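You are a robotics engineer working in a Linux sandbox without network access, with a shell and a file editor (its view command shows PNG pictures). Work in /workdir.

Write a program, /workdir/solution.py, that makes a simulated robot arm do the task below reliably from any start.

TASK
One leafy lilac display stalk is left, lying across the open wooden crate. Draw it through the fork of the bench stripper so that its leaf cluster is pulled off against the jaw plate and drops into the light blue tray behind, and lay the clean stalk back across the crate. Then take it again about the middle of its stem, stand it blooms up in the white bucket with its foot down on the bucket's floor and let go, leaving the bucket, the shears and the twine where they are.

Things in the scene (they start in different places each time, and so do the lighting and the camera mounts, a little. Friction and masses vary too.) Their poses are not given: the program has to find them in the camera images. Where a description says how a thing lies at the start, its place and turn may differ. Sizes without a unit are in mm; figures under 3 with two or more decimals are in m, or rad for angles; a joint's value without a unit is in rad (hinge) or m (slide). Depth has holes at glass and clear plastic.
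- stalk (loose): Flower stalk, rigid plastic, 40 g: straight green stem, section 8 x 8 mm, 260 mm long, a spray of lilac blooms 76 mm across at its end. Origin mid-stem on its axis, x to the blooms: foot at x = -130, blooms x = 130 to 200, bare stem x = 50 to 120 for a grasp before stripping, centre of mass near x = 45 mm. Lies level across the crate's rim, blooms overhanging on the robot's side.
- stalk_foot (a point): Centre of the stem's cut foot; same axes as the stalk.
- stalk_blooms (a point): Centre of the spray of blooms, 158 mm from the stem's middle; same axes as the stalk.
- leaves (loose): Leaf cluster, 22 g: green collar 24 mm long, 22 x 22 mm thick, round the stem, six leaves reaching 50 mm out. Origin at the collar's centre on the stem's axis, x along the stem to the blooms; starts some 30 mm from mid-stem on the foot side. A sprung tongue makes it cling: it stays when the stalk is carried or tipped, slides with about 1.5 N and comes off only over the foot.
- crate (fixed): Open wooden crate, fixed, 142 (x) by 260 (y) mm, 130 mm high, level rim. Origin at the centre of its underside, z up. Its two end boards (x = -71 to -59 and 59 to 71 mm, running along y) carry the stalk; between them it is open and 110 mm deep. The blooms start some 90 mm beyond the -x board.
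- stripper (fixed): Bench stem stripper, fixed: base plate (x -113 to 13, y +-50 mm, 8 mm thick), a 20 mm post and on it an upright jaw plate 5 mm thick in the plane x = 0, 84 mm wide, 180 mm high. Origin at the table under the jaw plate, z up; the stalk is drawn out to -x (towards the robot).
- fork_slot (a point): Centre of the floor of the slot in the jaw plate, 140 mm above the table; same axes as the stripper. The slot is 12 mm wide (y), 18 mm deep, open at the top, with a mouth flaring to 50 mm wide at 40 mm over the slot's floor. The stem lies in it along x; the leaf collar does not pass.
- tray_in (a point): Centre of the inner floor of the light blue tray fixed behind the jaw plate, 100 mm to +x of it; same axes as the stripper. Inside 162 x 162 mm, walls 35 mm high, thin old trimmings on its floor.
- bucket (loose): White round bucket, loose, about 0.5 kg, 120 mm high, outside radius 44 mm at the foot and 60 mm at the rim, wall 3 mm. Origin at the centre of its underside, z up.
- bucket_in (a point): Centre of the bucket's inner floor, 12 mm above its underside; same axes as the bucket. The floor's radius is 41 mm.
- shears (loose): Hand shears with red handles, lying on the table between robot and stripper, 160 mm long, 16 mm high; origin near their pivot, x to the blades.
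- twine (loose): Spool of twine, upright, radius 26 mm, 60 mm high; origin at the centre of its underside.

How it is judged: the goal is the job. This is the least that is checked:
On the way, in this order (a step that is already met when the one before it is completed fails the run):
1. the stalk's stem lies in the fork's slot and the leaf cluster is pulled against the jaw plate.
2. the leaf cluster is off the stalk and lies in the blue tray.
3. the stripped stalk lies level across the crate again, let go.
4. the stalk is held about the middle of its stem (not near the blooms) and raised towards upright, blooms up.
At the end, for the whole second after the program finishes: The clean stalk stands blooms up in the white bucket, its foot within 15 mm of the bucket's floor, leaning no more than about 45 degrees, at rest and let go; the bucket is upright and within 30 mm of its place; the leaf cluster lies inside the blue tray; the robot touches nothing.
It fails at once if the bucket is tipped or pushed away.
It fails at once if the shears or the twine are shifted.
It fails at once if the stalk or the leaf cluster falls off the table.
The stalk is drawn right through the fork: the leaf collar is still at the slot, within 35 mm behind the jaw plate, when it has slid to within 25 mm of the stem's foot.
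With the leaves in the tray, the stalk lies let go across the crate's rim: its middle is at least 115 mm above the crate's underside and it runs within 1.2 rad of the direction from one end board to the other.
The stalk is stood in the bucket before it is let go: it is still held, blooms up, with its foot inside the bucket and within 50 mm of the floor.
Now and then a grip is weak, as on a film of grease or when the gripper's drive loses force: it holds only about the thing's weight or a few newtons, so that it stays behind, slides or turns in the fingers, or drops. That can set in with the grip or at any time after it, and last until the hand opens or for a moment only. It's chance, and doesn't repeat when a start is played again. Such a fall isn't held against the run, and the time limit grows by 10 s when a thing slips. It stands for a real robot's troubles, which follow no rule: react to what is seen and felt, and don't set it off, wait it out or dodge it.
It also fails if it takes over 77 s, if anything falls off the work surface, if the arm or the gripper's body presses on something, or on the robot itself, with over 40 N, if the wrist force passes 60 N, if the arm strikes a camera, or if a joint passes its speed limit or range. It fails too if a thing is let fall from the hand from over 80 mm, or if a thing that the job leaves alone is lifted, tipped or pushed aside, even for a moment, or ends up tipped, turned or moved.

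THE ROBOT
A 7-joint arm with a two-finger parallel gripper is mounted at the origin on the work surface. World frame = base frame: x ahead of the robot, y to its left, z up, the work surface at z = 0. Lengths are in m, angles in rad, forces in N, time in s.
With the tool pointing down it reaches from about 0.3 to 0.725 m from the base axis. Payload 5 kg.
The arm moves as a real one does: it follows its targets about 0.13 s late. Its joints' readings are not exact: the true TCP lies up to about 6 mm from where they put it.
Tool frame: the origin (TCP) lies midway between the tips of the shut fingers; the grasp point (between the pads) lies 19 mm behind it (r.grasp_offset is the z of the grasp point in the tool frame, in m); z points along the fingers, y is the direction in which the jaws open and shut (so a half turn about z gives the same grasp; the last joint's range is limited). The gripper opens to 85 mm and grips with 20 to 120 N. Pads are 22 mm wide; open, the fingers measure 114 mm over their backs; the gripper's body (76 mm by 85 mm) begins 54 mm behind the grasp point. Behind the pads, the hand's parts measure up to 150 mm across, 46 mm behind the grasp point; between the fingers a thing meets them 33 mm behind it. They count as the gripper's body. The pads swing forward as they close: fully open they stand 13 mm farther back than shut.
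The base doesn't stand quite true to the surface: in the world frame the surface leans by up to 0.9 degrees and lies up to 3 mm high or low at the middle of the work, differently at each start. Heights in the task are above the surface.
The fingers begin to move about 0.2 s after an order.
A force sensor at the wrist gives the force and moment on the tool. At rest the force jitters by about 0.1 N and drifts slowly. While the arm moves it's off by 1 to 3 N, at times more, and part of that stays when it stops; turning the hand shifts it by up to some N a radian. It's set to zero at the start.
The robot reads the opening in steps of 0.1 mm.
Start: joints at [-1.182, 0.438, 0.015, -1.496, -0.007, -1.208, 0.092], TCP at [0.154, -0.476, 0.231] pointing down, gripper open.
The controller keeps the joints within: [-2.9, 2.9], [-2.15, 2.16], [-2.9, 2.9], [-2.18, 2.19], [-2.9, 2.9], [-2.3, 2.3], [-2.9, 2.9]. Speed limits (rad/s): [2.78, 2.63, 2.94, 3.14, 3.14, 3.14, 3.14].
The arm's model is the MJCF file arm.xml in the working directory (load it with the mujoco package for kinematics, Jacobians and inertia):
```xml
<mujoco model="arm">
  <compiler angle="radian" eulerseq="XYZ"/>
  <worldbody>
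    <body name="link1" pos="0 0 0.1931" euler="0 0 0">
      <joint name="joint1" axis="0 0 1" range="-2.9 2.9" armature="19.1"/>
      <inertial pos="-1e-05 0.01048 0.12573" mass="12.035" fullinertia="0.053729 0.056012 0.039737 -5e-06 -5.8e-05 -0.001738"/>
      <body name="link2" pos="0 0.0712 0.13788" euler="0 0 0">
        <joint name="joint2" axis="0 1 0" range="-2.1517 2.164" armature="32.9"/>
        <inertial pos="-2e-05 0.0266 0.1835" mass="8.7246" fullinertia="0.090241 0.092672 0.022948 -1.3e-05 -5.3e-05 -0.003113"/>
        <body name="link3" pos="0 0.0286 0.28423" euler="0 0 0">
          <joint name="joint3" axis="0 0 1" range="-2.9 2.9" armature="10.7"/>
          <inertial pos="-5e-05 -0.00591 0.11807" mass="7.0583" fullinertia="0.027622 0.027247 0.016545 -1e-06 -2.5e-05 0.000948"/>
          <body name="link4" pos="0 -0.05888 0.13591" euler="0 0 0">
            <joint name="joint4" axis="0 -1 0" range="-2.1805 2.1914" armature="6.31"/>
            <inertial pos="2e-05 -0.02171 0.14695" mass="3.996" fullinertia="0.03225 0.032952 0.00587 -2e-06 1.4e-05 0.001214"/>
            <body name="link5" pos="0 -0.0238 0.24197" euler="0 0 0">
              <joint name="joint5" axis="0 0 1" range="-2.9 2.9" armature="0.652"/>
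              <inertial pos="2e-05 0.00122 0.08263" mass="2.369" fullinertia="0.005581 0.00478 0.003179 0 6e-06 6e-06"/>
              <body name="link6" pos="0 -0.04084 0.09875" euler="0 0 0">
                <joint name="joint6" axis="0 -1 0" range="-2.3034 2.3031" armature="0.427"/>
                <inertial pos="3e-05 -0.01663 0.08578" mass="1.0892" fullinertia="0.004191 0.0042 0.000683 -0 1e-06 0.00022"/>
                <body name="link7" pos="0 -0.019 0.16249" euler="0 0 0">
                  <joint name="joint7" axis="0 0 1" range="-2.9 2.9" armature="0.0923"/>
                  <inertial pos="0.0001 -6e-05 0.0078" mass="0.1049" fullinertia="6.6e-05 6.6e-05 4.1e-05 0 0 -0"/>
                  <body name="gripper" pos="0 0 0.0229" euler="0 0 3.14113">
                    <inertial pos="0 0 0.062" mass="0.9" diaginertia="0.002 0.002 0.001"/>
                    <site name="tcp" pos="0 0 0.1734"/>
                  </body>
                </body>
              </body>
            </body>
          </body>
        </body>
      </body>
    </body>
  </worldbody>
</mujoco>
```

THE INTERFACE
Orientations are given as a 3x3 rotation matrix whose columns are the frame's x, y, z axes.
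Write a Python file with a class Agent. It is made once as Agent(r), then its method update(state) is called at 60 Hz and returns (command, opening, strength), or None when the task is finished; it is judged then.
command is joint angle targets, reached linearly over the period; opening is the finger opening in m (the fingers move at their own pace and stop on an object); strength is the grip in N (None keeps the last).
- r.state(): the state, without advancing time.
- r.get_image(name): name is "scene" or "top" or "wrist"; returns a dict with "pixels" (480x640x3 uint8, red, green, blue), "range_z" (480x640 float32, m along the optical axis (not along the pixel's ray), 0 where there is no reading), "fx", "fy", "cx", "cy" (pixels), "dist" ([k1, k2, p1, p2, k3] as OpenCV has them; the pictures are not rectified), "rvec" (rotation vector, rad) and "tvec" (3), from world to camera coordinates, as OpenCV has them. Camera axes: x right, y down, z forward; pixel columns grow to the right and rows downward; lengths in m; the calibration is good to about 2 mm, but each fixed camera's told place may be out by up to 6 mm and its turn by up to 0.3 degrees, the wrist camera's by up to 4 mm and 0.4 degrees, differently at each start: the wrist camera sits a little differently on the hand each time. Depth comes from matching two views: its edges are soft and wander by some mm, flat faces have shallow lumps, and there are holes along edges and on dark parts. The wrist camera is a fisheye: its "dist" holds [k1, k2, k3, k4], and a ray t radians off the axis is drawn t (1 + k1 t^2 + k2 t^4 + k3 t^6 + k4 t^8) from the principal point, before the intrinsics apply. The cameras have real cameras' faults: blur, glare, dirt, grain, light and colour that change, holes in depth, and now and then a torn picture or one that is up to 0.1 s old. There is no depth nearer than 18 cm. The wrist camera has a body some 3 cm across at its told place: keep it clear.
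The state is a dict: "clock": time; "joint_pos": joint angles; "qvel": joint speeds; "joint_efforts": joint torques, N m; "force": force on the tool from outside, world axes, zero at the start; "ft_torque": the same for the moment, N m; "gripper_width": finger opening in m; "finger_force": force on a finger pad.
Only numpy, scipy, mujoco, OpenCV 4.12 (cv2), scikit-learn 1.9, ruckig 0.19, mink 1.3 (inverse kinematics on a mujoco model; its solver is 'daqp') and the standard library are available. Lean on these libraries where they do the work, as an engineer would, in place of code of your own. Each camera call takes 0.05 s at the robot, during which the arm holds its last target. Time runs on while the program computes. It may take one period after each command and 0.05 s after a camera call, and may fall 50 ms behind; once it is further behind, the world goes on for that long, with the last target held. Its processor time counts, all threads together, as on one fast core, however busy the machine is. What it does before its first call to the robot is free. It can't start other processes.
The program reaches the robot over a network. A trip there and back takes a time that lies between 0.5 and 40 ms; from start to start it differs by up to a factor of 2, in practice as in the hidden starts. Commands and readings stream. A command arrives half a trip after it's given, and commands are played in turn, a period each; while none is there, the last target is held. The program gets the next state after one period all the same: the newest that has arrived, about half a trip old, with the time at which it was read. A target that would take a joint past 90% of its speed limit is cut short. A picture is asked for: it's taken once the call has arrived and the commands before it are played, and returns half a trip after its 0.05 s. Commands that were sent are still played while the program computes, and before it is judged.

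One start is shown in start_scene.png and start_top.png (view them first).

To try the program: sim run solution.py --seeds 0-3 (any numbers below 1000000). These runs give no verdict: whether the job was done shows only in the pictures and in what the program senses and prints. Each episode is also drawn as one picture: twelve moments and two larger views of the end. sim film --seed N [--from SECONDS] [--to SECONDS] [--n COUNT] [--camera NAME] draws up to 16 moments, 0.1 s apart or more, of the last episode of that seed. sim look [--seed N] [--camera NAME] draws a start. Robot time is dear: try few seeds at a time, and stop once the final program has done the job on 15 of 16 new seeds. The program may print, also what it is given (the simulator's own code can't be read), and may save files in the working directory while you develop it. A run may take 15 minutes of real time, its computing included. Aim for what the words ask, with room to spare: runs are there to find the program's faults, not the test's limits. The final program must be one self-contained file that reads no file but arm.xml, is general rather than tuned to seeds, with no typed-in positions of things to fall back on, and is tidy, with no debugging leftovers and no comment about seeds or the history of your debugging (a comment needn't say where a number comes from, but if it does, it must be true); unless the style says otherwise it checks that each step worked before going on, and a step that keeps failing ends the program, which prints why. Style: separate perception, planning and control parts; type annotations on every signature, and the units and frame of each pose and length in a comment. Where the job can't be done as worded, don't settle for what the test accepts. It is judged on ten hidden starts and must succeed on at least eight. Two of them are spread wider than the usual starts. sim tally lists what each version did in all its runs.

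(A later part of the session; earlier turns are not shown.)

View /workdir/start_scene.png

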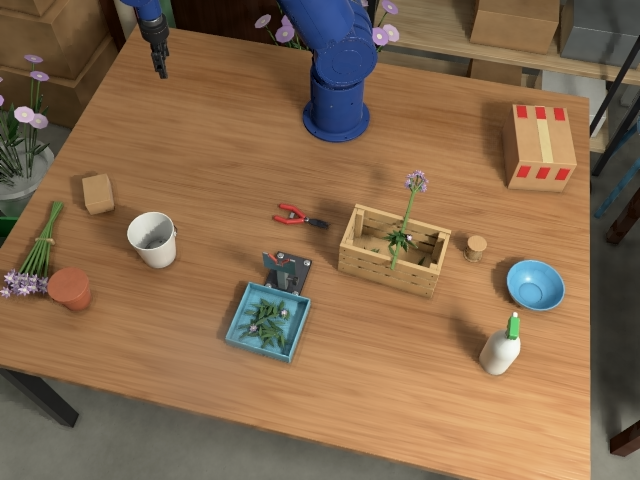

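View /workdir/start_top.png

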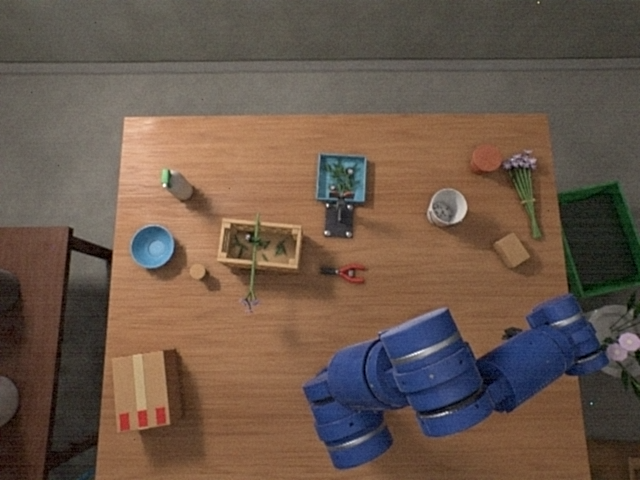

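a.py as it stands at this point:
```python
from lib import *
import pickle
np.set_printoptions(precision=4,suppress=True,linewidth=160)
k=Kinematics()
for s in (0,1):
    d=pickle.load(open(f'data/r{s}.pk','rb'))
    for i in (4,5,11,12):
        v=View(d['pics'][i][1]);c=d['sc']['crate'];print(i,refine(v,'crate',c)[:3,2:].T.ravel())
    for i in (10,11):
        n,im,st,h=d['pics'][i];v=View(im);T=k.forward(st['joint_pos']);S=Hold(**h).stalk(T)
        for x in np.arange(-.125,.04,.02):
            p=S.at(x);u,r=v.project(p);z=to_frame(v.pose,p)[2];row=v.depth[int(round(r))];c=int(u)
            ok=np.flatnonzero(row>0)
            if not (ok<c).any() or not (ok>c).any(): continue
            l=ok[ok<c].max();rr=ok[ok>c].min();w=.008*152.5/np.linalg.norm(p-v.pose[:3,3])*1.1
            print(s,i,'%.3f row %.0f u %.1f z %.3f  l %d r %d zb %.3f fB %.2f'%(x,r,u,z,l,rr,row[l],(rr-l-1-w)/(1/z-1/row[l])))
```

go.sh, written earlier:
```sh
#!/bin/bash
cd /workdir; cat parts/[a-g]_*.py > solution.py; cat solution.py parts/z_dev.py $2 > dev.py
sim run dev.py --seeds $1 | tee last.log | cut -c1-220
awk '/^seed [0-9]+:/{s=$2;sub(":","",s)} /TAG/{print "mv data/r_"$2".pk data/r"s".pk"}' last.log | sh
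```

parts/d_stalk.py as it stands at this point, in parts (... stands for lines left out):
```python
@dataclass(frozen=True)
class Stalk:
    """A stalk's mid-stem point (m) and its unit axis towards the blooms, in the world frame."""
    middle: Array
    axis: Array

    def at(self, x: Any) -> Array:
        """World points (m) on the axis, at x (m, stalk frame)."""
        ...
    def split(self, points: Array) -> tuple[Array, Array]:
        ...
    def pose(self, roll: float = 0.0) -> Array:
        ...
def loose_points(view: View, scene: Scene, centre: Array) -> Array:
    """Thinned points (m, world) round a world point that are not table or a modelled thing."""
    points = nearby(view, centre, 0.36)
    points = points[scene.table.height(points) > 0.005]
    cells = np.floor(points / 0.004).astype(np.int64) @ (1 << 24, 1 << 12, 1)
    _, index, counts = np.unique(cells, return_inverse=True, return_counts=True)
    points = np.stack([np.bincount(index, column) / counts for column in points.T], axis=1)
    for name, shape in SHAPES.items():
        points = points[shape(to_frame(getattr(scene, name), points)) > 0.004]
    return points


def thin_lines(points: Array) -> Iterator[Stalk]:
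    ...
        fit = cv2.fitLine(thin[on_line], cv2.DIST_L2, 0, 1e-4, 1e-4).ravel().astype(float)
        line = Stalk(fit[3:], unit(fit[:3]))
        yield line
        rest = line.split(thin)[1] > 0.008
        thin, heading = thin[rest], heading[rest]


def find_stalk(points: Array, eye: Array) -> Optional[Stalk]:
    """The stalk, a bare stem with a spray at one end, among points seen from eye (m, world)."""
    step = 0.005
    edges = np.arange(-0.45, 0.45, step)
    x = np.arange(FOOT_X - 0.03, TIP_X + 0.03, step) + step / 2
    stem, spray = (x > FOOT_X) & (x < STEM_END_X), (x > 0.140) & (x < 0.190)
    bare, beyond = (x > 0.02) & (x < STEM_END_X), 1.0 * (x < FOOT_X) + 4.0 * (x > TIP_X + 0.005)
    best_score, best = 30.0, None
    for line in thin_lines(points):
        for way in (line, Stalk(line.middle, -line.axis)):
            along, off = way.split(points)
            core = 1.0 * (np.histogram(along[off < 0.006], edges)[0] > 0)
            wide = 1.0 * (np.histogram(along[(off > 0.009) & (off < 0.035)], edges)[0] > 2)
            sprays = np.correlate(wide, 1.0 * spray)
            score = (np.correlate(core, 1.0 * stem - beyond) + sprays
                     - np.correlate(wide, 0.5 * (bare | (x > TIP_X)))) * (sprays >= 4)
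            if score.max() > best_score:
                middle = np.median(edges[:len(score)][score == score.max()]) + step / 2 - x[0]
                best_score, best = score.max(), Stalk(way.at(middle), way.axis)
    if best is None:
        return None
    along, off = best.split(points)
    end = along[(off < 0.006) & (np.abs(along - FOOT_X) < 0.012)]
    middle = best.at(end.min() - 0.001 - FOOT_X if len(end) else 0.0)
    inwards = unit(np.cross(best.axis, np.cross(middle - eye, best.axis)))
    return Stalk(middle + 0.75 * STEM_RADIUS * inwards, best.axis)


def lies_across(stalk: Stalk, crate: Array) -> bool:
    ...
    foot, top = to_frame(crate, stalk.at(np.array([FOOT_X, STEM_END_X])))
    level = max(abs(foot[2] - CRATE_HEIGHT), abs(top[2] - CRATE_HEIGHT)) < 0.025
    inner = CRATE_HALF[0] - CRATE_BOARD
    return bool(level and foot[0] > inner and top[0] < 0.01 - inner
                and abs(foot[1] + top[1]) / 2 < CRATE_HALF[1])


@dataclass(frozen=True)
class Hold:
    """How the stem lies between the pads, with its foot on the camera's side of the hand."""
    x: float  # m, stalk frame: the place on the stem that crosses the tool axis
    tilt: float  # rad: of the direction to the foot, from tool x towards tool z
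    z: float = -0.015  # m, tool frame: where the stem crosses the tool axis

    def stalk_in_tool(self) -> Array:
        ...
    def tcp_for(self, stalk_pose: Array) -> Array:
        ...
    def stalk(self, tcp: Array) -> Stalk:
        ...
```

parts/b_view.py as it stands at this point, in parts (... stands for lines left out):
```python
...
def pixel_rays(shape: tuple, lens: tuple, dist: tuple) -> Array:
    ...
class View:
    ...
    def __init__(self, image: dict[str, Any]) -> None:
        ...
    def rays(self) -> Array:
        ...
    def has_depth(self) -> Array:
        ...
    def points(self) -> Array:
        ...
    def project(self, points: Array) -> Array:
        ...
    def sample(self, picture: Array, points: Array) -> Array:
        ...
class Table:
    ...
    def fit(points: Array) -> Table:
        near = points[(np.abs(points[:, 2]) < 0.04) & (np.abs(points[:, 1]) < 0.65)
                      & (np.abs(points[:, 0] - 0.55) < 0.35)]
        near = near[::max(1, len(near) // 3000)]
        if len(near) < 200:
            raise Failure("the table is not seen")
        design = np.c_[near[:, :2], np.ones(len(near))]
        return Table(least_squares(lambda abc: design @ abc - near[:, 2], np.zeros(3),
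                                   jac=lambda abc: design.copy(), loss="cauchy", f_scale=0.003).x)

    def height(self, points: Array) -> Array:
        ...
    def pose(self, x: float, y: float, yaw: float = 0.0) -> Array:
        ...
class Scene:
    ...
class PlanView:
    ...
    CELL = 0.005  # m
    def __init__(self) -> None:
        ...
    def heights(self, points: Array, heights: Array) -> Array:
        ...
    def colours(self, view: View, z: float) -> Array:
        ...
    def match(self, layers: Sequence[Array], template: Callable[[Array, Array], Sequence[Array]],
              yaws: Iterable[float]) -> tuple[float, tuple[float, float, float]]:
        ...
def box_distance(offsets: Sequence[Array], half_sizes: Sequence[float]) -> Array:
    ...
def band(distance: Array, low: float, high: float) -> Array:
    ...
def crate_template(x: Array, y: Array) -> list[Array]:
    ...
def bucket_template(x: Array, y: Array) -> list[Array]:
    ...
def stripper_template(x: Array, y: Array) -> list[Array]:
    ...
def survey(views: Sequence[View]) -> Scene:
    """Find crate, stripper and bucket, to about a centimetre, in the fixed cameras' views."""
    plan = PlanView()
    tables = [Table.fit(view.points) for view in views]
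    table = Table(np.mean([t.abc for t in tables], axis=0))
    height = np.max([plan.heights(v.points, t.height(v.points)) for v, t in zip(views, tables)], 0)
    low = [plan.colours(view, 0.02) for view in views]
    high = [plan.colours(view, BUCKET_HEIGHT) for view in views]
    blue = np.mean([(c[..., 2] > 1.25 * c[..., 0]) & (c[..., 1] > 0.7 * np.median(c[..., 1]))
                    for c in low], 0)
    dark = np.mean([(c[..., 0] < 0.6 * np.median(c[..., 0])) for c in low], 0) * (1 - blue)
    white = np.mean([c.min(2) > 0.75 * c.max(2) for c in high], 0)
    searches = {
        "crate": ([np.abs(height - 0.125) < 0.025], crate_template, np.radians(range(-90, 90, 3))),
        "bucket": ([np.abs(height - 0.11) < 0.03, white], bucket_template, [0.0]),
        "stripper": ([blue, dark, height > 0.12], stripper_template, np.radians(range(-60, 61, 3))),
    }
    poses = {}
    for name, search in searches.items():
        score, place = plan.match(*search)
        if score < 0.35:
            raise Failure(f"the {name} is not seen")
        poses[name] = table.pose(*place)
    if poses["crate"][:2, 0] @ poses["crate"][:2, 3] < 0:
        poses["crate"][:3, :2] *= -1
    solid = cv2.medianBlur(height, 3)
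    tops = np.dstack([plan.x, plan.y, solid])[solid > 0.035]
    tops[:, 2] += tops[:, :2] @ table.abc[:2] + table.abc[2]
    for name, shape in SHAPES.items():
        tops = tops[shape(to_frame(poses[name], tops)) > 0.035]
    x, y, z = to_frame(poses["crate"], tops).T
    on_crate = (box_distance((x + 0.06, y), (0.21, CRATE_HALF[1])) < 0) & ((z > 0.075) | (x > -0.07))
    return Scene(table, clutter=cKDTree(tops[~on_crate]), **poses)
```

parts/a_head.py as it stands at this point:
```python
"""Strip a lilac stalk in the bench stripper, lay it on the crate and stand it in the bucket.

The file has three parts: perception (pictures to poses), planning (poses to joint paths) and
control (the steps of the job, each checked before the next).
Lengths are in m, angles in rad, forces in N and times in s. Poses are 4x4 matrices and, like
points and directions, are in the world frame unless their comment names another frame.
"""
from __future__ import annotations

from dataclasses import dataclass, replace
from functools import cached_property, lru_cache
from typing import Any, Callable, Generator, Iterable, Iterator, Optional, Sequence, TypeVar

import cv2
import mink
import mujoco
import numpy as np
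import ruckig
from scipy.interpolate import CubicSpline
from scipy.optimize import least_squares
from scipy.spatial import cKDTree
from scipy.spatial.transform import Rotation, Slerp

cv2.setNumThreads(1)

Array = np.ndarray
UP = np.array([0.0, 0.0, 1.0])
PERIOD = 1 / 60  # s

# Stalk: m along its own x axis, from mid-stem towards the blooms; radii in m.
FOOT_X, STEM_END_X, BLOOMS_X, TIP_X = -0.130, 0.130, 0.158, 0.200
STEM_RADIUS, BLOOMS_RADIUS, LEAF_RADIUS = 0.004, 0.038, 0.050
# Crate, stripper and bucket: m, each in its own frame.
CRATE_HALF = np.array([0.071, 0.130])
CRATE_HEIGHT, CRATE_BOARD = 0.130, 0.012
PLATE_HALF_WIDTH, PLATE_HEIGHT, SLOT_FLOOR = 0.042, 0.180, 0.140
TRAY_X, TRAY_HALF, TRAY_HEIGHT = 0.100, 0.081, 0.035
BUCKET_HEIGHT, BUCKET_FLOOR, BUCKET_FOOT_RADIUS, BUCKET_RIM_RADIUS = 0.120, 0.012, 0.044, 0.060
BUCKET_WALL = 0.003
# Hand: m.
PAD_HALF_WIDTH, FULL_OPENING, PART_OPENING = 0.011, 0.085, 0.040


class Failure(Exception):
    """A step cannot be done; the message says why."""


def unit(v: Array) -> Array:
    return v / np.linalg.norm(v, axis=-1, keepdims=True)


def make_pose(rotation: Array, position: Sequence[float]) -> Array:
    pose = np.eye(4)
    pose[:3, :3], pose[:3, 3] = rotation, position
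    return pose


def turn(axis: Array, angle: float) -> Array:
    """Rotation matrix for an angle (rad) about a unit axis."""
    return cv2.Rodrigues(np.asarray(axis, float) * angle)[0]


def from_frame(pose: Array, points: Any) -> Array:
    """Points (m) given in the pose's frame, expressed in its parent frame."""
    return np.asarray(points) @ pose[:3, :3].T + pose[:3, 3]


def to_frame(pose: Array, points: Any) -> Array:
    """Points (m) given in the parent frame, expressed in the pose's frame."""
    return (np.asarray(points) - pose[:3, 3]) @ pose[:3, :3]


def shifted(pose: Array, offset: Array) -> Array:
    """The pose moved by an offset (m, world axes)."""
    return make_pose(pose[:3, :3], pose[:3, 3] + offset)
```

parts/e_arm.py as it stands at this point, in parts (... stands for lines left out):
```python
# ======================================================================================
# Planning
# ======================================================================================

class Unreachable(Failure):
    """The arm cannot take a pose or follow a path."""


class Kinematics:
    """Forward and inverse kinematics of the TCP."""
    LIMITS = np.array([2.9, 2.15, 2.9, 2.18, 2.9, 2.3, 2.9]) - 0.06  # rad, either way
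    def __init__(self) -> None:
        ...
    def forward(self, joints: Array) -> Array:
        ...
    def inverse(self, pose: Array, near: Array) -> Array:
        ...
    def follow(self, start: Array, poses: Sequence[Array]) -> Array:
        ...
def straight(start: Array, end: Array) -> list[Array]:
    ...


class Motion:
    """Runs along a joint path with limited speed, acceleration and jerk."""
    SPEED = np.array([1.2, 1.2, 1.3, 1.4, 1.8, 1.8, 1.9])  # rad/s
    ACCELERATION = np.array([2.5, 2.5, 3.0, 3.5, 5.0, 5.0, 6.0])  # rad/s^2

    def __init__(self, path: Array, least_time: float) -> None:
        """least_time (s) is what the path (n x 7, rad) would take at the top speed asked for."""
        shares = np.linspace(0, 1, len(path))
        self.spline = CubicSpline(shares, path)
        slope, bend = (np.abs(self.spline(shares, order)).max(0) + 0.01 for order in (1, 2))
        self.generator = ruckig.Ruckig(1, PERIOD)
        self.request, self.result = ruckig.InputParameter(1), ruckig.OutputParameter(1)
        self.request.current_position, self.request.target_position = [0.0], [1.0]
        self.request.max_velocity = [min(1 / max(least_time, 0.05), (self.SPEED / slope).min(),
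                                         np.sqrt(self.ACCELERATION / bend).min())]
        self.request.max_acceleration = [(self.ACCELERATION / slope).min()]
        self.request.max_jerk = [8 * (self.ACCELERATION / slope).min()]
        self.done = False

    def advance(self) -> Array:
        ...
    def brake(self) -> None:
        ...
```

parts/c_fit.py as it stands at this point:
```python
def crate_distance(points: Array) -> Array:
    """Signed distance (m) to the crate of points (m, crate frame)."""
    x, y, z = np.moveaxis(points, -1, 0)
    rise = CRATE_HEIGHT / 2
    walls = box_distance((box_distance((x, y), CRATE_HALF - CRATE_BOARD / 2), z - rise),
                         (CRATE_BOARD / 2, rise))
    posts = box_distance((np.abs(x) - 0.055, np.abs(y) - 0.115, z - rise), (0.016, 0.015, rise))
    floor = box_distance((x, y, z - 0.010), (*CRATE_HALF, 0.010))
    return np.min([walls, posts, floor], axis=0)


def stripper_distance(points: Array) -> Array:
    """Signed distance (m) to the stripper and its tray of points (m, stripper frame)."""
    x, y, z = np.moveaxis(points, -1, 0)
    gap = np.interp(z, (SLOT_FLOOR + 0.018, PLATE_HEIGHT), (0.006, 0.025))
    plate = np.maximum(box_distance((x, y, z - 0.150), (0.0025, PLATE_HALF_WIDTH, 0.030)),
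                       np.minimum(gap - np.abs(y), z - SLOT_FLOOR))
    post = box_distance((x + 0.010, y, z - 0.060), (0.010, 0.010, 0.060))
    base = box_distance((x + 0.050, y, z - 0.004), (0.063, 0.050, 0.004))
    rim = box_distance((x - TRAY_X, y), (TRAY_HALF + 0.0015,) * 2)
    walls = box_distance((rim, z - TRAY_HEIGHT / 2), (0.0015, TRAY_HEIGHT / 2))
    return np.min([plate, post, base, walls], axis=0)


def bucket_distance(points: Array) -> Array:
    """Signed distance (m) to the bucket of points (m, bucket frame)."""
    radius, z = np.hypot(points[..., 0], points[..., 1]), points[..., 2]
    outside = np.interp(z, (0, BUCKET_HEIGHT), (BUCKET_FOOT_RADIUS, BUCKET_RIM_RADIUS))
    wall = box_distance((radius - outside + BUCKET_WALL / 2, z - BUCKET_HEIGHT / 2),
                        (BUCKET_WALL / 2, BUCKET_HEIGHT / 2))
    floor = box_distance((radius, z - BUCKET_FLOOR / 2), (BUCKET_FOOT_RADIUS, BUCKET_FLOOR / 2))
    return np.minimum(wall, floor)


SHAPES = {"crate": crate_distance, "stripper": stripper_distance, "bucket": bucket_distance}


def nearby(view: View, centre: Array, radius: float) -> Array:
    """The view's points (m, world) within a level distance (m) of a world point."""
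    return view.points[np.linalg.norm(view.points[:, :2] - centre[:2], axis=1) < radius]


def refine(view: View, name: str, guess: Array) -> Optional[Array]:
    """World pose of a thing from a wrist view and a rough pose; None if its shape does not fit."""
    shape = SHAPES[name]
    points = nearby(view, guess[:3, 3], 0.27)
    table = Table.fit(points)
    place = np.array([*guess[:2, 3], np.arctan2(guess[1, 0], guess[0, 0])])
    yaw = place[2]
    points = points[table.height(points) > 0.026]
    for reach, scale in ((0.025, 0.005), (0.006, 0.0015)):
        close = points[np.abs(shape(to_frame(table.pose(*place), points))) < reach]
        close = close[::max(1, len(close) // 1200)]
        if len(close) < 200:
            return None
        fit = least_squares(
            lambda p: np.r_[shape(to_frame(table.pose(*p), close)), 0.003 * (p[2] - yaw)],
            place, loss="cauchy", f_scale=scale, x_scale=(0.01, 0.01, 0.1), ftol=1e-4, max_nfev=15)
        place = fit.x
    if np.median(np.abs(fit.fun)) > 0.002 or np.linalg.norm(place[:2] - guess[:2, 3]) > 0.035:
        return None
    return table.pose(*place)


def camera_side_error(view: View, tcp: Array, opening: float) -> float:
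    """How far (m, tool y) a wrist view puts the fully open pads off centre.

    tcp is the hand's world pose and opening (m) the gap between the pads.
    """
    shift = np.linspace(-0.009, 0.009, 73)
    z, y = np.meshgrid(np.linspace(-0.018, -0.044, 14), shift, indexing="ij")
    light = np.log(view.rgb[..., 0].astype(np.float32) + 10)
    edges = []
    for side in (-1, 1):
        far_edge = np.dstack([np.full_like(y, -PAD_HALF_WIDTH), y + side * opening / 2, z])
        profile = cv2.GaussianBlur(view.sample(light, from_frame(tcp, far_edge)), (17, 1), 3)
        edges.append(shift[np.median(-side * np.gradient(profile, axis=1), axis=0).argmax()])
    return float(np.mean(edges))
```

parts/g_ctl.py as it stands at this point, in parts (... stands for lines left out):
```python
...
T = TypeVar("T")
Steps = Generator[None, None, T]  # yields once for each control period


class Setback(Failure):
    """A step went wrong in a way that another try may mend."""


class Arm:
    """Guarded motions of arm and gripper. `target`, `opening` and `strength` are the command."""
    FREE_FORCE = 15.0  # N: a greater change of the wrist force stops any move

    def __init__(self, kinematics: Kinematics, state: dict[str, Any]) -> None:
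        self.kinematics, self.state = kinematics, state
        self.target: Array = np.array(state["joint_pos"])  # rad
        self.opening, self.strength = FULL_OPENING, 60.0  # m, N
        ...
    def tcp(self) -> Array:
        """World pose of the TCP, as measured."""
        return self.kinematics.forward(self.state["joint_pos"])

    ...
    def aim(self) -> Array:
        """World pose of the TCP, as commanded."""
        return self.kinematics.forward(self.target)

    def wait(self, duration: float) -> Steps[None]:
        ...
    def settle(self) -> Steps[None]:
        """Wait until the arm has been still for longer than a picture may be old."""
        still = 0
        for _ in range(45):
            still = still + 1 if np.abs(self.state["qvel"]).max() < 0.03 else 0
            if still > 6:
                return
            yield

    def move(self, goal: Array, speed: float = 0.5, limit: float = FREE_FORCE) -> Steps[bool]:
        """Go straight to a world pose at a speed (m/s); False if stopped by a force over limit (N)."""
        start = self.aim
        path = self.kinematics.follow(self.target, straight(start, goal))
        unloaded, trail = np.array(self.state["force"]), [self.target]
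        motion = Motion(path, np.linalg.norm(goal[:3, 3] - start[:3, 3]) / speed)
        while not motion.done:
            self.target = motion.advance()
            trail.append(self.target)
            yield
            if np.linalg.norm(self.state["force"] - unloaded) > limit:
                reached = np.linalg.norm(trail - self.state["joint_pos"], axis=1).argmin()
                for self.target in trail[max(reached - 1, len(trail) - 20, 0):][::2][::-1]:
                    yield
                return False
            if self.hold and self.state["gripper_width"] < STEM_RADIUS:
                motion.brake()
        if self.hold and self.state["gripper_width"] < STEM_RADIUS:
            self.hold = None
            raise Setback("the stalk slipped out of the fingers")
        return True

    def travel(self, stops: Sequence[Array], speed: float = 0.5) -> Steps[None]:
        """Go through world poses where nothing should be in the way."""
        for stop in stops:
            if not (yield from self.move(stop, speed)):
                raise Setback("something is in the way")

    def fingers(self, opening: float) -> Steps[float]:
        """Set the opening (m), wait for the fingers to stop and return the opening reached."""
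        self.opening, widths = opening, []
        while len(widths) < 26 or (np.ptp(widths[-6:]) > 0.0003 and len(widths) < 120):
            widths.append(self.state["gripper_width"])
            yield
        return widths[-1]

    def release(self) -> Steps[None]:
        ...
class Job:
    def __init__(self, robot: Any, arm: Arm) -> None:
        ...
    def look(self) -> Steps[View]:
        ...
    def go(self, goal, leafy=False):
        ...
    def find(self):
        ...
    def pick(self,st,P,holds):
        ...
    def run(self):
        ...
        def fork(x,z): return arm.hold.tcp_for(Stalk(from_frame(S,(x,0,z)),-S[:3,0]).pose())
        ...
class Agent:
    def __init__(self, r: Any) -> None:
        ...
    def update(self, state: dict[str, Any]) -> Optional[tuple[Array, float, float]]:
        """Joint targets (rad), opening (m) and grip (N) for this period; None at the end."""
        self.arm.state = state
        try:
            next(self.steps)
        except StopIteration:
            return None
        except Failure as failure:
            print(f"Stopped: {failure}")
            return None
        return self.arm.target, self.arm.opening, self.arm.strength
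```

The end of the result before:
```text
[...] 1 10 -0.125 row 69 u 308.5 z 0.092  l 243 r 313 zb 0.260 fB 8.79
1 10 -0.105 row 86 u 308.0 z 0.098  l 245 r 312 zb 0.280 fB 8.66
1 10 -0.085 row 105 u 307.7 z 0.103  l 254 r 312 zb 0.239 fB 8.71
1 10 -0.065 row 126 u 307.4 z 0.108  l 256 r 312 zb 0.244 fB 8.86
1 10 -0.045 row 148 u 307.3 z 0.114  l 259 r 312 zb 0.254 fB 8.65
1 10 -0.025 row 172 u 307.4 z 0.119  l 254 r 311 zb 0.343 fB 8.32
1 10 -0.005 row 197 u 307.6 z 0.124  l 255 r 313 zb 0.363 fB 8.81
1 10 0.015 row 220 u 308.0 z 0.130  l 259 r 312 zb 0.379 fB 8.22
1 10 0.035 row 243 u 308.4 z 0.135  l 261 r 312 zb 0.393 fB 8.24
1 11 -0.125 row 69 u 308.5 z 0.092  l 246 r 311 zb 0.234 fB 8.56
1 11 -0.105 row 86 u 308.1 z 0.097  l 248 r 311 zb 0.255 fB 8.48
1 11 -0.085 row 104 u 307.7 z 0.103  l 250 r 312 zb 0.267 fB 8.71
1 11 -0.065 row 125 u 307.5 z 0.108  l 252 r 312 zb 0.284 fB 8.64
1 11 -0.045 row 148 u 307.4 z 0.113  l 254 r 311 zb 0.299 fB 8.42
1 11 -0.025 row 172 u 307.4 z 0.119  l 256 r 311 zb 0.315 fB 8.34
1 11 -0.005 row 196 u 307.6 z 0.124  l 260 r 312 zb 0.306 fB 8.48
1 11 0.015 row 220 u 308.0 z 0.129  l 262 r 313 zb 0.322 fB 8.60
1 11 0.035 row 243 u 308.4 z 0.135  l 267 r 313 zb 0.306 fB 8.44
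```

```bash
cd /workdir; python3 - <<'E'
def sub(f,a,b):
    s=open('parts/'+f).read();assert a in s,a;open('parts/'+f,'w').write(s.replace(a,b))
sub('b_view.py','''@dataclass(frozen=True)
class Table:''','''def thinned(points: Array, cell: float) -> Array:
    """The mean of the points (m, world) in each cube of a size (m)."""
    cells = np.floor(points / cell).astype(np.int64) @ (1 << 24, 1 << 12, 1)
    _, index, counts = np.unique(cells, return_inverse=True, return_counts=True)
    return np.stack([np.bincount(index, column) / counts for column in points.T], axis=1)


@dataclass(frozen=True)
class Table:''')
sub('b_view.py','''        near = near[::max(1, len(near) // 3000)]
        if len(near) < 200:
            raise Failure("the table is not seen")
        design = np.c_[near[:, :2], np.ones(len(near))]
        return Table(least_squares(lambda abc: design @ abc - near[:, 2], np.zeros(3),
                                   jac=lambda abc: design.copy(), loss="cauchy", f_scale=0.003).x)
''','''        near = near[np.unique(np.floor(near[:, :2] / 0.015) @ (1000, 1), return_index=True)[1]]
        if len(near) < 100:
            raise Setback("the table is not seen")
        design, abc = np.c_[near[:, :2], np.ones(len(near))], np.r_[0, 0, np.median(near[:, 2])]
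        for scale in (0.003, 0.0015):
            abc = least_squares(lambda p: design @ p - near[:, 2], abc, lambda p: design.copy(),
                                loss="cauchy", f_scale=scale, ftol=1e-4).x
        return Table(abc)
''')
sub('b_view.py','raise Failure(f"the {name} is not seen")','raise Setback(f"the {name} is not seen")')
sub('a_head.py','''class Failure(Exception):
    """A step cannot be done; the message says why."""
''','''class Failure(Exception):
    """The job cannot go on; the message says why."""


class Setback(Failure):
    """A step went wrong in a way that another try may mend."""
''')
sub('e_arm.py','class Unreachable(Failure)','class Unreachable(Setback)')
sub('c_fit.py','''    points = nearby(view, guess[:3, 3], 0.27)
    table = Table.fit(points)
''','''    table = Table.fit(nearby(view, guess[:3, 3], 0.33))
    points = nearby(view, guess[:3, 3], 0.24)
''')
sub('d_stalk.py','''    points = points[scene.table.height(points) > 0.005]
    cells = np.floor(points / 0.004).astype(np.int64) @ (1 << 24, 1 << 12, 1)
    _, index, counts = np.unique(cells, return_inverse=True, return_counts=True)
    points = np.stack([np.bincount(index, column) / counts for column in points.T], axis=1)
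''','''    points = thinned(points[scene.table.height(points) > 0.005], 0.004)
''')
sub('e_arm.py','''    def __init__(self, path: Array, least_time: float) -> None:
        """least_time (s) is what the path (n x 7, rad) would take at the top speed asked for."""
''','''    def __init__(self, path: Array, least_time: float, ramp: float) -> None:
        """The path (n x 7, rad) takes least_time (s) at top speed, reached in ramp (s) or more."""
''')
sub('e_arm.py','''        self.request.max_velocity = [min(1 / max(least_time, 0.05), (self.SPEED / slope).min(),
                                         np.sqrt(self.ACCELERATION / bend).min())]
        self.request.max_acceleration = [(self.ACCELERATION / slope).min()]
        self.request.max_jerk = [8 * (self.ACCELERATION / slope).min()]
''','''        speed = min(1 / max(least_time, 0.01), (self.SPEED / slope).min(),
                    np.sqrt(self.ACCELERATION / bend).min())
        acceleration = min(speed / ramp, (self.ACCELERATION / slope).min())
        self.request.max_velocity, self.request.max_acceleration = [speed], [acceleration]
        self.request.max_jerk = [8 * acceleration]
''')
E
cat > parts/d_zhold.py <<'E'
def held_stem_points(view: View, tcp: Array) -> Array:
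    """Points (m, tool frame) of a thin thing in the plane between the pads; tcp is a world pose.

    Most of a held stem is too near for a depth reading. It hides a strip of the background
    from the second stereo view, though, and the width of that hole gives its range.
    """
    column = int(view.project(from_frame(tcp, (0, -0.006, 0)))[0])
    rows = np.arange(int(view.project(from_frame(tcp, (PAD_HALF_WIDTH, 0, 0.005)))[1]))
    seen = view.has_depth[rows]
    left = column - seen[:, column::-1].argmax(1)
    right = column + seen[:, column:column + 40].argmax(1)
    rows, left, right = (a[(left < column) & (right > column)] for a in (rows, left, right))
    rays = view.rays[rows, right]
    pixel_size = np.abs(rays[:, 0] - view.rays[rows, right - 1, 0])  # m at a range of 1 m
    disparity = view.lens[0] * STEREO_BASELINE  # pixels at a range of 1 m
    by_shadow = ((disparity + 2 * STEM_RADIUS / pixel_size)
                 / (right - left - 1 + disparity / view.depth[rows, left]))
    read = view.depth[rows, right + 1]
    is_read = (read > 0) & (view.depth[rows, right + 10] > read + 0.015)
    local = rays * np.where(is_read, read + STEM_RADIUS, by_shadow)[:, None]
    local[:, 0] += np.where(is_read, STEM_RADIUS, -STEM_RADIUS)
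    points = to_frame(tcp, from_frame(view.pose, local))
    return points[np.abs(points[:, 1]) < 0.006]


def see_hold(view: View, tcp: Array, expected: Hold) -> Optional[Hold]:
    """How the stalk lies in the hand at a world pose; None if its stem cannot be made out.

    What the view cannot tell from the expected hold is kept as expected.
    """
    offsets = held_stem_points(view, tcp)[:, ::2] - (0, expected.z)
    tilts = np.radians(np.arange(-60, 110, 0.5))
    along = offsets @ np.array([np.cos(tilts), np.sin(tilts)])
    across = offsets @ np.array([-np.sin(tilts), np.cos(tilts)])
    support = np.clip(1 - (across / 0.012) ** 2, 0, 1) * (along > 0) * (along < 0.27)
    best = (support * along).sum(0).argmax()
    if support[:, best].sum() < 15:
        return None
    tilt = expected.tilt if abs(tilts[best] - expected.tilt) < np.radians(6) else tilts[best]
    lengths = np.arange(0.03, 0.27, 0.001)
    line = from_frame(tcp, np.outer(lengths, (np.cos(tilt), 0, np.sin(tilt)))
                      + (0, -0.002, expected.z))
    columns, rows = np.rint(view.project(line)).astype(int).T
    free = view.depth[np.clip(rows, 0, None), columns] > to_frame(view.pose, line)[:, 2] + 0.02
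    longest = lengths[np.cumsum(np.where(free, -3, 1)).argmax()]
    shortest = min(longest, np.sort(along[support[:, best] > 0, best])[-4] - 0.015)
    return Hold(float(np.clip(expected.x, shortest + FOOT_X, longest + FOOT_X)), tilt, expected.z)


def has_leaves(stalk: Stalk, points: Array) -> bool:
    """Whether the loose points (m, world) show leaves standing up round the stem's foot half."""
    along, off = stalk.split(points)
    above = points[:, 2] - stalk.at(along)[:, 2] > 0.008
    return bool(np.sum((along > FOOT_X - 0.03) & (along < 0) & (off < LEAF_RADIUS) & above) > 15)


def leaves_in_tray(view: View, stripper: Array) -> bool:
    """Whether something rises above the old trimmings in the tray; stripper is a world pose."""
    points = to_frame(stripper, nearby(view, from_frame(stripper, (TRAY_X, 0, 0)), 0.13))
    points = thinned(points[(points[:, 2] > 0.025) & (points[:, 2] < 0.11)], 0.004)
    inside = box_distance((points[:, 0] - TRAY_X, points[:, 1]), (TRAY_HALF,) * 2) < -0.008
    return bool(inside.sum() > 25)


def stands_in_bucket(points: Array, bucket: Array) -> bool:
    """Whether the loose points (m, world) show a stem rising out of the bucket (a world pose)."""
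    points = to_frame(bucket, points)
    points = points[(np.hypot(points[:, 0], points[:, 1]) < 0.2) & (points[:, 2] > 0.03)]
    for line in thin_lines(points):
        if abs(line.axis[2]) > np.cos(np.radians(47)):
            foot = line.at((BUCKET_FLOOR - line.middle[2]) / line.axis[2])
            if np.hypot(foot[0], foot[1]) < BUCKET_FOOT_RADIUS + 0.005:
                return True
    return False


E
sed -i 's/^PAD_HALF_WIDTH, FULL.*/&\nSTEREO_BASELINE = 0.055  # of the wrist camera/' parts/a_head.py
cat > parts/g_ctl.py <<'E'
# ======================================================================================
# Control
# ======================================================================================

T = TypeVar("T")
Steps = Generator[None, None, T]  # yields once for each control period


class Arm:
    """Guarded motions of arm and gripper. `target`, `opening` and `strength` are the command."""
    FREE_FORCE = 12.0  # N: a greater change of the wrist force stops any move
    TOUCH_FORCE = 1.2  # N

    def __init__(self, kinematics: Kinematics, state: dict[str, Any]) -> None:
        self.kinematics, self.state = kinematics, state
        self.target: Array = np.array(state["joint_pos"])  # rad
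        self.opening, self.strength = FULL_OPENING, 60.0  # m, N
        self.hold: Optional[Hold] = None

    @property
    def tcp(self) -> Array:
        """World pose of the TCP, as measured."""
        return self.kinematics.forward(self.state["joint_pos"])

    @property
    def aim(self) -> Array:
        """World pose of the TCP, as commanded."""
        return self.kinematics.forward(self.target)

    @property
    def has_lost_stalk(self) -> bool:
        return self.hold is not None and self.state["gripper_width"] < 0.003

    def wait(self, duration: float) -> Steps[None]:
        for _ in range(round(duration / PERIOD)):
            yield

    def settle(self) -> Steps[None]:
        """Wait until the arm has been still for longer than a picture may be old."""
        still = 0
        for _ in range(45):
            still = still + 1 if np.abs(self.state["qvel"]).max() < 0.03 else 0
            if still > 6:
                return
            yield

    def check_grip(self) -> None:
        if self.has_lost_stalk:
            self.hold = None
            raise Setback("the stalk slipped out of the fingers")

    def move(self, goal: Array, speed: float, ramp: float, limit: float) -> Steps[bool]:
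        """Go straight to a world pose at a speed (m/s) that is reached in ramp (s) or more.

        If the force changes by more than limit (N), go back to just before that and return False.
        """
        start = self.aim
        path = self.kinematics.follow(self.target, straight(start, goal))
        motion = Motion(path, np.linalg.norm(goal[:3, 3] - start[:3, 3]) / speed, ramp)
        unloaded, trail = np.array(self.state["force"]), [self.target]
        while not motion.done:
            self.target = motion.advance()
            trail.append(self.target)
            yield
            change = self.state["force"] - unloaded
            unloaded += 0.01 * change  # the sensor's zero drifts as the hand turns
            if np.linalg.norm(change) > limit:
                for self.target in trail[-17::4][::-1] if speed < 0.05 else trail[-17:][::-1]:
                    yield
                return False
            if self.has_lost_stalk:
                motion.brake()
        self.check_grip()
        return True

    def travel(self, stops: Sequence[Array], speed: float = 0.5, ramp: float = 0.2) -> Steps[None]:
        """Go through world poses, where nothing should be in the way, at a speed (m/s)."""
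        for stop in stops:
            if not (yield from self.move(stop, speed, ramp, self.FREE_FORCE)):
                raise Setback("something is in the way")

    def touch_down(self, depth: float) -> Steps[bool]:
        """Creep down by at most depth (m); True if the stalk came to rest on something."""
        yield from self.settle()
        free = yield from self.move(shifted(self.aim, -depth * UP), 0.007, 0.1, self.TOUCH_FORCE)
        return not free

    def fingers(self, opening: float) -> Steps[float]:
        """Set the opening (m), wait for the fingers to stop and return the opening reached."""
        self.opening, widths = opening, []
        while len(widths) < 26 or (np.ptp(widths[-6:]) > 0.0003 and len(widths) < 120):
            widths.append(self.state["gripper_width"])
            yield
        return widths[-1]

    def release(self) -> Steps[None]:
        self.hold = None
        yield from self.fingers(PART_OPENING)


class Job:
    """The steps of the job. Each begins from whatever a failed try left behind."""
    TRIES = 4
    # Holds in order of preference: m along the stalk and degrees of tilt.
    END_HOLDS = [Hold(x, np.radians(tilt)) for tilt in (0, 15, -15, 30, 45)
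                 for x in (0.070, 0.062, 0.080, 0.090, 0.054)]
    MIDDLE_HOLDS = [Hold(x, np.radians(tilt)) for tilt in (32, 25, 42, 18)
                    for x in (0.012, 0.020, 0.004)]
    OTHER_HOLDS = [Hold(x, np.radians(tilt)) for tilt in (0, 20, -20, 40)
                   for x in (0.040, 0.025, 0.010, 0.105, -0.010, -0.030)]
    DRAW_HEIGHT = SLOT_FLOOR + 0.011  # m, stripper frame: the stem's axis in the slot

    def __init__(self, robot: Any, arm: Arm) -> None:
        self.robot, self.arm = robot, arm
        self.scene: Scene
        self.planner: Planner
        self.fork: Array  # world pose of the stripper, from the close look at it
        self.stalk: Stalk  # where the stalk was last seen or put
        self.points: Optional[Array] = None  # m, world: seen round the stalk, while it lies so
        self.side_errors: list[float] = []  # m, tool y
        self.leafy, self.drawn, self.stood, self.carried = True, False, False, False

    def run(self) -> Steps[None]:
        for name, step in (("finding the things", self.get_bearings),
                           ("stripping the stalk", self.strip),
                           ("laying the stalk on the crate", self.lay),
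                           ("standing the stalk in the bucket", self.stand)):
            for tries_left in reversed(range(self.TRIES)):
                try:
                    yield from step()
                    break
                except Setback as setback:
                    if not tries_left:
                        raise Failure(f"{name} keeps failing: {setback}") from setback
                    print(f"{self.arm.state['clock']:.1f} s, {name}: {setback}; trying again")
        print("Done: the clean stalk stands in the bucket")

    # Looking

    def look(self) -> Steps[View]:
        """A wrist view from the arm at rest, with the camera's place centred on the fingers."""
        yield from self.arm.settle()
        view, tcp = View(self.robot.get_image("wrist")), self.arm.tcp
        width = self.arm.state["gripper_width"]
        if width > FULL_OPENING - 0.001:
            self.side_errors.append(camera_side_error(view, tcp, width))
        view.pose = shifted(view.pose, -np.median(self.side_errors) * tcp[:3, 1])
        return view

    def observe(self, read: Callable[[View], Optional[T]]) -> Steps[Optional[T]]:
        """Read something from a wrist view, with a second picture if the first will not do."""
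        result = read((yield from self.look()))
        return read((yield from self.look())) if result is None else result

    def measure(self, name: str) -> Steps[Array]:
        """Update and return a thing's world pose from where the hand is now."""
        pose = yield from self.observe(lambda view: refine(view, name, getattr(self.scene, name)))
        if pose is None:
            raise Setback(f"the wrist camera does not see the {name}")
        setattr(self.scene, name, pose)
        return pose

    def read_stalk(self, view: View) -> Optional[Stalk]:
        """Bring the scene up to date from a wrist view, and find the loose stalk in it."""
        scene, eye = self.scene, view.pose[:3, 3]
        scene.table = Table.fit(nearby(view, eye, 0.33))
        for name in SHAPES:
            if np.linalg.norm(getattr(scene, name)[:2, 3] - eye[:2]) < 0.33:
                pose = refine(view, name, getattr(scene, name))
                if pose is not None:
                    setattr(scene, name, pose)
        points = loose_points(view, scene, eye)
        stalk = find_stalk(points[scene.clutter.query(points, distance_upper_bound=0.02)[0] > 0.015],
                           eye)
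        if stalk:
            self.stalk, self.points, self.carried = stalk, points, False
        return stalk

    def look_for_stalk(self, guess: Stalk) -> Steps[Optional[Stalk]]:
        """Look at where the stalk may be; None if it is not seen or the arm cannot get there."""
        self.arm.opening = FULL_OPENING
        stops = self.planner.viewing(self.arm.target, guess)
        if not stops:
            return None
        yield from self.arm.travel(stops)
        return (yield from self.observe(self.read_stalk))

    def locate(self) -> Steps[None]:
        """Find the loose stalk, first where it was left and then round about."""
        if self.points is not None:
            return
        here = self.arm.tcp[:3, 3] if self.carried else self.stalk.middle
        outwards = unit(here * (1, 1, 0))
        places = [here, here + 0.15 * outwards, here - 0.15 * outwards]
        places += [getattr(self.scene, name)[:3, 3] for name in SHAPES]
        guesses = [Stalk(np.r_[p[:2], CRATE_HEIGHT], -unit(p * (1, 1, 0))) for p in places]
        for guess in guesses if self.carried else [self.stalk] + guesses:
            found = yield from self.look_for_stalk(guess)
            if found:
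                if np.linalg.norm((found.at(TIP_X) - guess.at(TIP_X))[:2]) > 0.12:
                    yield from self.look_for_stalk(found)
                return
        raise Setback("the stalk is not seen")

    def read_hold(self) -> Steps[Hold]:
        """Update the arm's hold from a wrist view, and return what it was taken to be before."""
        arm, before = self.arm, self.arm.hold
        for _ in range(2):
            seen = see_hold((yield from self.look()), arm.tcp, before)
            arm.check_grip()
            if seen and seen.tilt == before.tilt and abs(seen.x - before.x) < 0.008:
                break
        arm.hold = seen or replace(before, tilt=np.radians(-55 if before.x < 0.04 else 45))
        return before

    def check_hold(self, tolerance: float = 0.008) -> Steps[None]:
        """Make sure that the stalk has neither turned nor slid by more than the tolerance (m)."""
        before = yield from self.read_hold()
        if self.arm.hold.tilt != before.tilt or abs(self.arm.hold.x - before.x) > tolerance:
            raise Setback("the stalk has moved in the fingers")

    # Handling

    def go(self, goal: Array) -> Steps[None]:
        """Take the hand and its load to a world pose by a clear way."""
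        spheres = hand_spheres(max(self.arm.opening, PART_OPENING))
        if self.arm.hold:
            spheres = np.r_[spheres, stalk_spheres(self.arm.hold, self.leafy and not self.drawn)]
        stops = self.planner.route(self.arm.target, goal, spheres)
        if not stops:
            raise Unreachable(f"there is no clear way to {np.round(goal[:3, 3], 3)}")
        yield from self.arm.travel(stops)

    def lift_clear(self) -> Steps[None]:
        """Raise the held stalk straight up until all of it is above the things on the table."""
        arm = self.arm
        lowest = arm.hold.stalk(arm.aim).at(np.array([FOOT_X, TIP_X]))[:, 2].min()
        rise = max(0.23 - arm.aim[2, 3], PLATE_HEIGHT + 0.02 - lowest)
        if rise > 0.015:
            yield from arm.travel([shifted(arm.aim, rise * UP)], 0.25, 0.4)

    def pick(self, holds: Sequence[Hold]) -> Steps[None]:
        """Grasp and lift the located stalk. If none of the holds has room, any other is used to
        get it off the place where it lies, which counts as a setback."""
        arm, points, self.points = self.arm, self.points, None
        plan = self.planner.grasp(arm.target, self.stalk, points, holds)
        makeshift = plan is None
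        plan = plan or self.planner.grasp(arm.target, self.stalk, points,
                                          self.END_HOLDS + self.OTHER_HOLDS)
        if not plan:
            raise Setback("there is no room to grasp the stalk")
        hold, stops = plan
        arm.opening = PART_OPENING
        yield from arm.travel(stops[:-1])
        yield from arm.travel(stops[-1:], 0.1, 0.3)
        if not 0.003 < (yield from arm.fingers(0.0)) < 0.014:
            yield from arm.release()
            yield from arm.travel(stops[-2:-1], 0.1)
            raise Setback("the fingers did not close on the stem")
        arm.hold, self.carried = hold, True
        yield from self.lift_clear()
        yield from self.check_hold(0.015)
        if makeshift:
            raise Setback("the stalk could not be taken at the right place")

    def put_down(self) -> Steps[None]:
        """Lay the held stalk across the crate and let go."""
        arm = self.arm
        yield from self.lift_clear()
        yield from self.read_hold()
        for _ in range(3):
            stops, _ = self.planner.laying(arm.target, arm.hold, self.leafy)
            yield from arm.travel(stops)
            if (yield from self.read_hold()).tilt == arm.hold.tilt:
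                break
        pose = refine((yield from self.look()), "crate", self.scene.crate)
        self.scene.crate = self.scene.crate if pose is None else pose
        stops, down = self.planner.laying(arm.target, arm.hold, self.leafy)
        if np.linalg.norm((stops[-1] - arm.aim)[:2, 3]) > 0.015:
            yield from arm.travel(stops)
        if (yield from arm.move(shifted(down, 0.004 * UP), 0.12, 0.4, arm.FREE_FORCE)):
            yield from arm.touch_down(0.012)
        crate = self.scene.crate
        self.stalk = Stalk(from_frame(crate, (0.033, 0, CRATE_HEIGHT)), -crate[:3, 0])
        self.carried = False
        yield from arm.release()
        yield from arm.travel([backed_off(arm.aim, 0.04)], 0.15, 0.3)

    def in_fork(self, middle: float, side: float, height: float) -> Array:
        """World pose of the TCP with the stem along the slot and its middle at the given
        x, y and z (m, stripper frame)."""
        stalk = Stalk(from_frame(self.fork, (middle, side, height)), -self.fork[:3, 0])
        return self.arm.hold.tcp_for(stalk.pose())

    def check_tray(self) -> Steps[None]:
        """Look into the tray, from beside it so that a held stem does not hide it."""
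        if self.arm.hold:
            yield from self.lift_clear()
            yield from self.read_hold()
            yield from self.lift_clear()
        spot = from_frame(self.fork, (-0.08, 0.10, 0.26))
        spot[2] = max(spot[2], self.arm.aim[2, 3])
        yield from self.go(pointing_down(spot, self.fork[:3, 0]))
        if (yield from self.observe(lambda view: leaves_in_tray(view, self.fork) or None)):
            self.leafy = False
        self.drawn = False

    # The steps

    def get_bearings(self) -> Steps[None]:
        self.scene = survey([View(self.robot.get_image(name)) for name in ("scene", "top")])
        self.planner = Planner(self.arm.kinematics, self.scene)
        crate, stripper = self.scene.crate, self.scene.stripper
        self.stalk = Stalk(from_frame(crate, (-0.03, 0, CRATE_HEIGHT)), -crate[:3, 0])
        yield from self.look()
        yield from self.go(pointing_down(from_frame(stripper, (-0.10, 0, 0.265)), stripper[:3, 0]))
        self.fork = yield from self.measure("stripper")

    def strip(self) -> Steps[None]:
        arm = self.arm
        if self.drawn:
            yield from self.check_tray()
            if not self.leafy:
                return
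        if arm.hold:
            yield from self.put_down()
        yield from self.locate()
        if not has_leaves(self.stalk, self.points):
            self.points, self.drawn = None, True
            raise Setback("the leaves are neither on the stalk nor in the tray")
        yield from self.pick(self.END_HOLDS)
        yield from self.go(self.in_fork(0.012, 0, PLATE_HEIGHT + 0.07))
        yield from self.check_hold()
        yield from arm.travel([self.in_fork(0.012, 0, PLATE_HEIGHT)], 0.2)
        yield from arm.travel([self.in_fork(0.012, 0, self.DRAW_HEIGHT)], 0.04)
        yield from arm.travel([self.in_fork(-0.05, 0, self.DRAW_HEIGHT)], 0.06, 0.6)
        yield from self.check_hold()
        self.drawn = True
        yield from arm.travel([self.in_fork(FOOT_X - 0.025, 0, self.DRAW_HEIGHT)], 0.07, 0.4)
        yield from self.check_tray()
        if self.leafy:
            raise Setback("the leaves are not in the tray")

    def lay(self) -> Steps[None]:
        if not self.arm.hold:
            yield from self.locate()
            if lies_across(self.stalk, self.scene.crate):
                return
            yield from self.pick(self.END_HOLDS + self.OTHER_HOLDS)
        yield from self.put_down()
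        yield from self.locate()
        if not lies_across(self.stalk, self.scene.crate):
            raise Setback("the stalk does not lie level across the crate")

    def stand(self) -> Steps[None]:
        arm, planner = self.arm, self.planner
        if arm.hold:
            yield from self.put_down()
        yield from self.locate()
        if self.stood and stands_in_bucket(self.points, self.scene.bucket):
            return
        self.stood = False
        yield from self.pick(self.MIDDLE_HOLDS)
        stops, heading = planner.standing(arm.target, arm.hold)
        yield from arm.travel(stops)
        yield from self.check_hold(0.012)
        yield from self.measure("bucket")
        yield from arm.travel([planner.standing_pose(arm.hold, heading, planner.FOOT_OFFSET, 0.008)],
                              0.12, 0.5)
        if not (yield from arm.touch_down(0.02)):
            raise Setback("the foot did not meet the bucket's floor")
        self.stalk, self.stood, self.carried = arm.hold.stalk(arm.aim), True, False
        yield from arm.release()
        yield from arm.travel([backed_off(arm.aim, 0.07)], 0.12, 0.4)
        arm.opening = FULL_OPENING
        yield from arm.travel([shifted(backed_off(arm.aim, 0.03), 0.06 * UP)])
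        yield from arm.wait(0.5)
        bucket = yield from self.measure("bucket")
        if not (yield from self.observe(lambda view: stands_in_bucket(
                loose_points(view, self.scene, bucket[:3, 3]), bucket) or None)):
            raise Setback("the stalk is not seen standing in the bucket")


class Agent:
    def __init__(self, r: Any) -> None:
        self.arm = Arm(Kinematics(), r.state())
        self.steps = Job(r, self.arm).run()

    def update(self, state: dict[str, Any]) -> Optional[tuple[Array, float, float]]:
        """Joint targets (rad), opening (m) and grip (N) for this period; None at the end."""
        self.arm.state = state
        try:
            next(self.steps)
        except StopIteration:
            return None
        except Failure as failure:
            print(f"Stopped: {failure}")
            return None
        return self.arm.target, self.arm.opening, self.arm.strength
E
cat >> parts/z_dev.py <<'E'
_G={}
_oi=Arm.__init__
def _ai(s,*a): _oi(s,*a);_G['arm']=s
Arm.__init__=_ai
def _t(): return '%.1f'%_G['arm'].state['clock']
def _h(h): return h and '(%.0f %.0f)'%(h.x*1e3,np.degrees(h.tilt))
def _wrap(n,f):
    o=globals()[n]
    def g(*a):
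        r=o(*a);m=f(r,*a)
        if m: print(_t(),n,*m)
        return r
    globals()[n]=g
_wrap('see_hold',lambda r,v,T,e:(r is None or r.tilt!=e.tilt or abs(r.x-e.x)>.003) and (_h(e),_h(r)))
_wrap('refine',lambda r,v,n,g:r is None and (n,None))
_wrap('find_stalk',lambda r,*a:(r.middle,r.axis) if r else (None,))
def _lt(r,view,S):
    p=to_frame(S,nearby(view,from_frame(S,(TRAY_X,0,0)),.13));p=thinned(p[(p[:,2]>.025)&(p[:,2]<.11)],.004);p=p[box_distance((p[:,0]-TRAY_X,p[:,1]),(TRAY_HALF,)*2)<-.008]
    return r,len(p),len(p) and p.mean(0)
_wrap('leaves_in_tray',_lt)
def _sb(r,p,B):
    p=to_frame(B,p);p=p[(np.hypot(p[:,0],p[:,1])<.2)&(p[:,2]>.03)]
    return r,['lean %.0f foot %.0f'%(np.degrees(np.arccos(abs(l.axis[2]))),1e3*np.linalg.norm(l.at((.012-l.middle[2])/l.axis[2])[:2])) for l in thin_lines(p)]
_wrap('stands_in_bucket',_sb)
_td=Arm.touch_down
def _td2(s,d):
    z=s.aim[2,3];r=yield from _td(s,d);print(_t(),'touch',r,'%.1f'%((z-s.tcp[2,3])*1e3));return r
Arm.touch_down=_td2
E
./go.sh 0-3
```

```text
seed 0: ran (4.56 s, 0.51 s of it while the program computed)
  peaks (forces smoothed over 0.04 s; joint_speed as a share of its limit): {'wrist_N': 1.34, 'joint_speed': 0.33}
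  printed:
    Traceback (most recent call last):
      File "/workdir/dev.py", line 1226, in update
        try: o=super().update(st)
               ~~~~~~~~~~~~~~^^^^
      File "/workdir/dev.py", line 1205, in update
        next(self.steps)
        ~~~~^^^^^^^^^^^^
      File "/workdir/dev.py", line 942, in run
        yield from step()
      File "/workdir/dev.py", line 1139, in strip
        yield from self.locate()
      File "/workdir/dev.py", line 1010, in locate
        found = yield from self.look_for_stalk(guess)
                ^^^^^^^^^^^^^^^^^^^^^^^^^^^^^^^^^^^^^
      File "/workdir/dev.py", line 994, in look_for_stalk
        stops = self.planner.viewing(self.arm.target, guess)
                ^^^^^^^^^^^^^^^^^^^^
    AttributeError: 'Planner' object has no attribute 'viewing'
    
    TAG 00751395 side [2.875 3.   ]
seed 1: ran (4.32 s, 0.57 s of it while the program computed)
  peaks (forces smoothed over 0.04 s; joint_speed as a share of its limit): {'wrist_N': 1.51, 'joint_speed': 0.33}
  printed:
    Traceback (most recent call last):
      File "/workdir/dev.py", line 1226, in update
        try: o=super().update(st)
               ~~~~~~~~~~~~~~^^^^
      File "/workdir/dev.py", line 1205, in update
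        next(self.steps)
        ~~~~^^^^^^^^^^^^
      File "/workdir/dev.py", line 942, in run
        yield from step()
      File "/workdir/dev.py", line 1139, in strip
        yield from self.locate()
      File "/workdir/dev.py", line 1010, in locate
        found = yield from self.look_for_stalk(guess)
                ^^^^^^^^^^^^^^^^^^^^^^^^^^^^^^^^^^^^^
      File "/workdir/dev.py", line 994, in look_for_stalk
        stops = self.planner.viewing(self.arm.target, guess)
                ^^^^^^^^^^^^^^^^^^^^
    AttributeError: 'Planner' object has no attribute 'viewing'
    
    TAG 00996364 side [-1.    -1.125]
seed 2: ran (4.34 s, 0.46 s of it while the program computed)
  peaks (forces smoothed over 0.04 s; joint_speed as a share of its limit): {'wrist_N': 1.32, 'joint_speed': 0.32}
  printed:
    Traceback (most recent call last):
      File "/workdir/dev.py", line 1226, in update
        try: o=super().update(st)
               ~~~~~~~~~~~~~~^^^^
      File "/workdir/dev.py", line 1205, in update
        next(self.steps)
        ~~~~^^^^^^^^^^^^
      File "/workdir/dev.py", line 942, in run
        yield from step()
      File "/workdir/dev.py", line 1139, in strip
        yield from self.locate()
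      File "/workdir/dev.py", line 1010, in locate
        found = yield from self.look_for_stalk(guess)
                ^^^^^^^^^^^^^^^^^^^^^^^^^^^^^^^^^^^^^
      File "/workdir/dev.py", line 994, in look_for_stalk
        stops = self.planner.viewing(self.arm.target, guess)
                ^^^^^^^^^^^^^^^^^^^^
    AttributeError: 'Planner' object has no attribute 'viewing'
    
    TAG 01087918 side [2.25  2.125]
seed 3: ran (4.24 s, 0.47 s of it while the program computed)
  peaks (forces smoothed over 0.04 s; joint_speed as a share of its limit): {'wrist_N': 1.46, 'joint_speed': 0.34}
  printed:
    Traceback (most recent call last):
      File "/workdir/dev.py", line 1226, in update
        try: o=super().update(st)
               ~~~~~~~~~~~~~~^^^^
      File "/workdir/dev.py", line 1205, in update
        next(self.steps)
        ~~~~^^^^^^^^^^^^
      File "/workdir/dev.py", line 942, in run
        yield from step()
      File "/workdir/dev.py", line 1139, in strip
        yield from self.locate()
      File "/workdir/dev.py", line 1010, in locate
        found = yield from self.look_for_stalk(guess)
                ^^^^^^^^^^^^^^^^^^^^^^^^^^^^^^^^^^^^^
      File "/workdir/dev.py", line 994, in look_for_stalk
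        stops = self.planner.viewing(self.arm.target, guess)
                ^^^^^^^^^^^^^^^^^^^^
    AttributeError: 'Planner' object has no attribute 'viewing'
    
    TAG 00767856 side [1.5  1.25]
seed 0 drawn, picture: /workdir/pics/film_17_0.png
seed 1 drawn, picture: /workdir/pics/film_17_1.png
seed 2 drawn, picture: /workdir/pics/film_17_2.png
seed 3 drawn, picture: /workdir/pics/film_17_3.png
4 run
```

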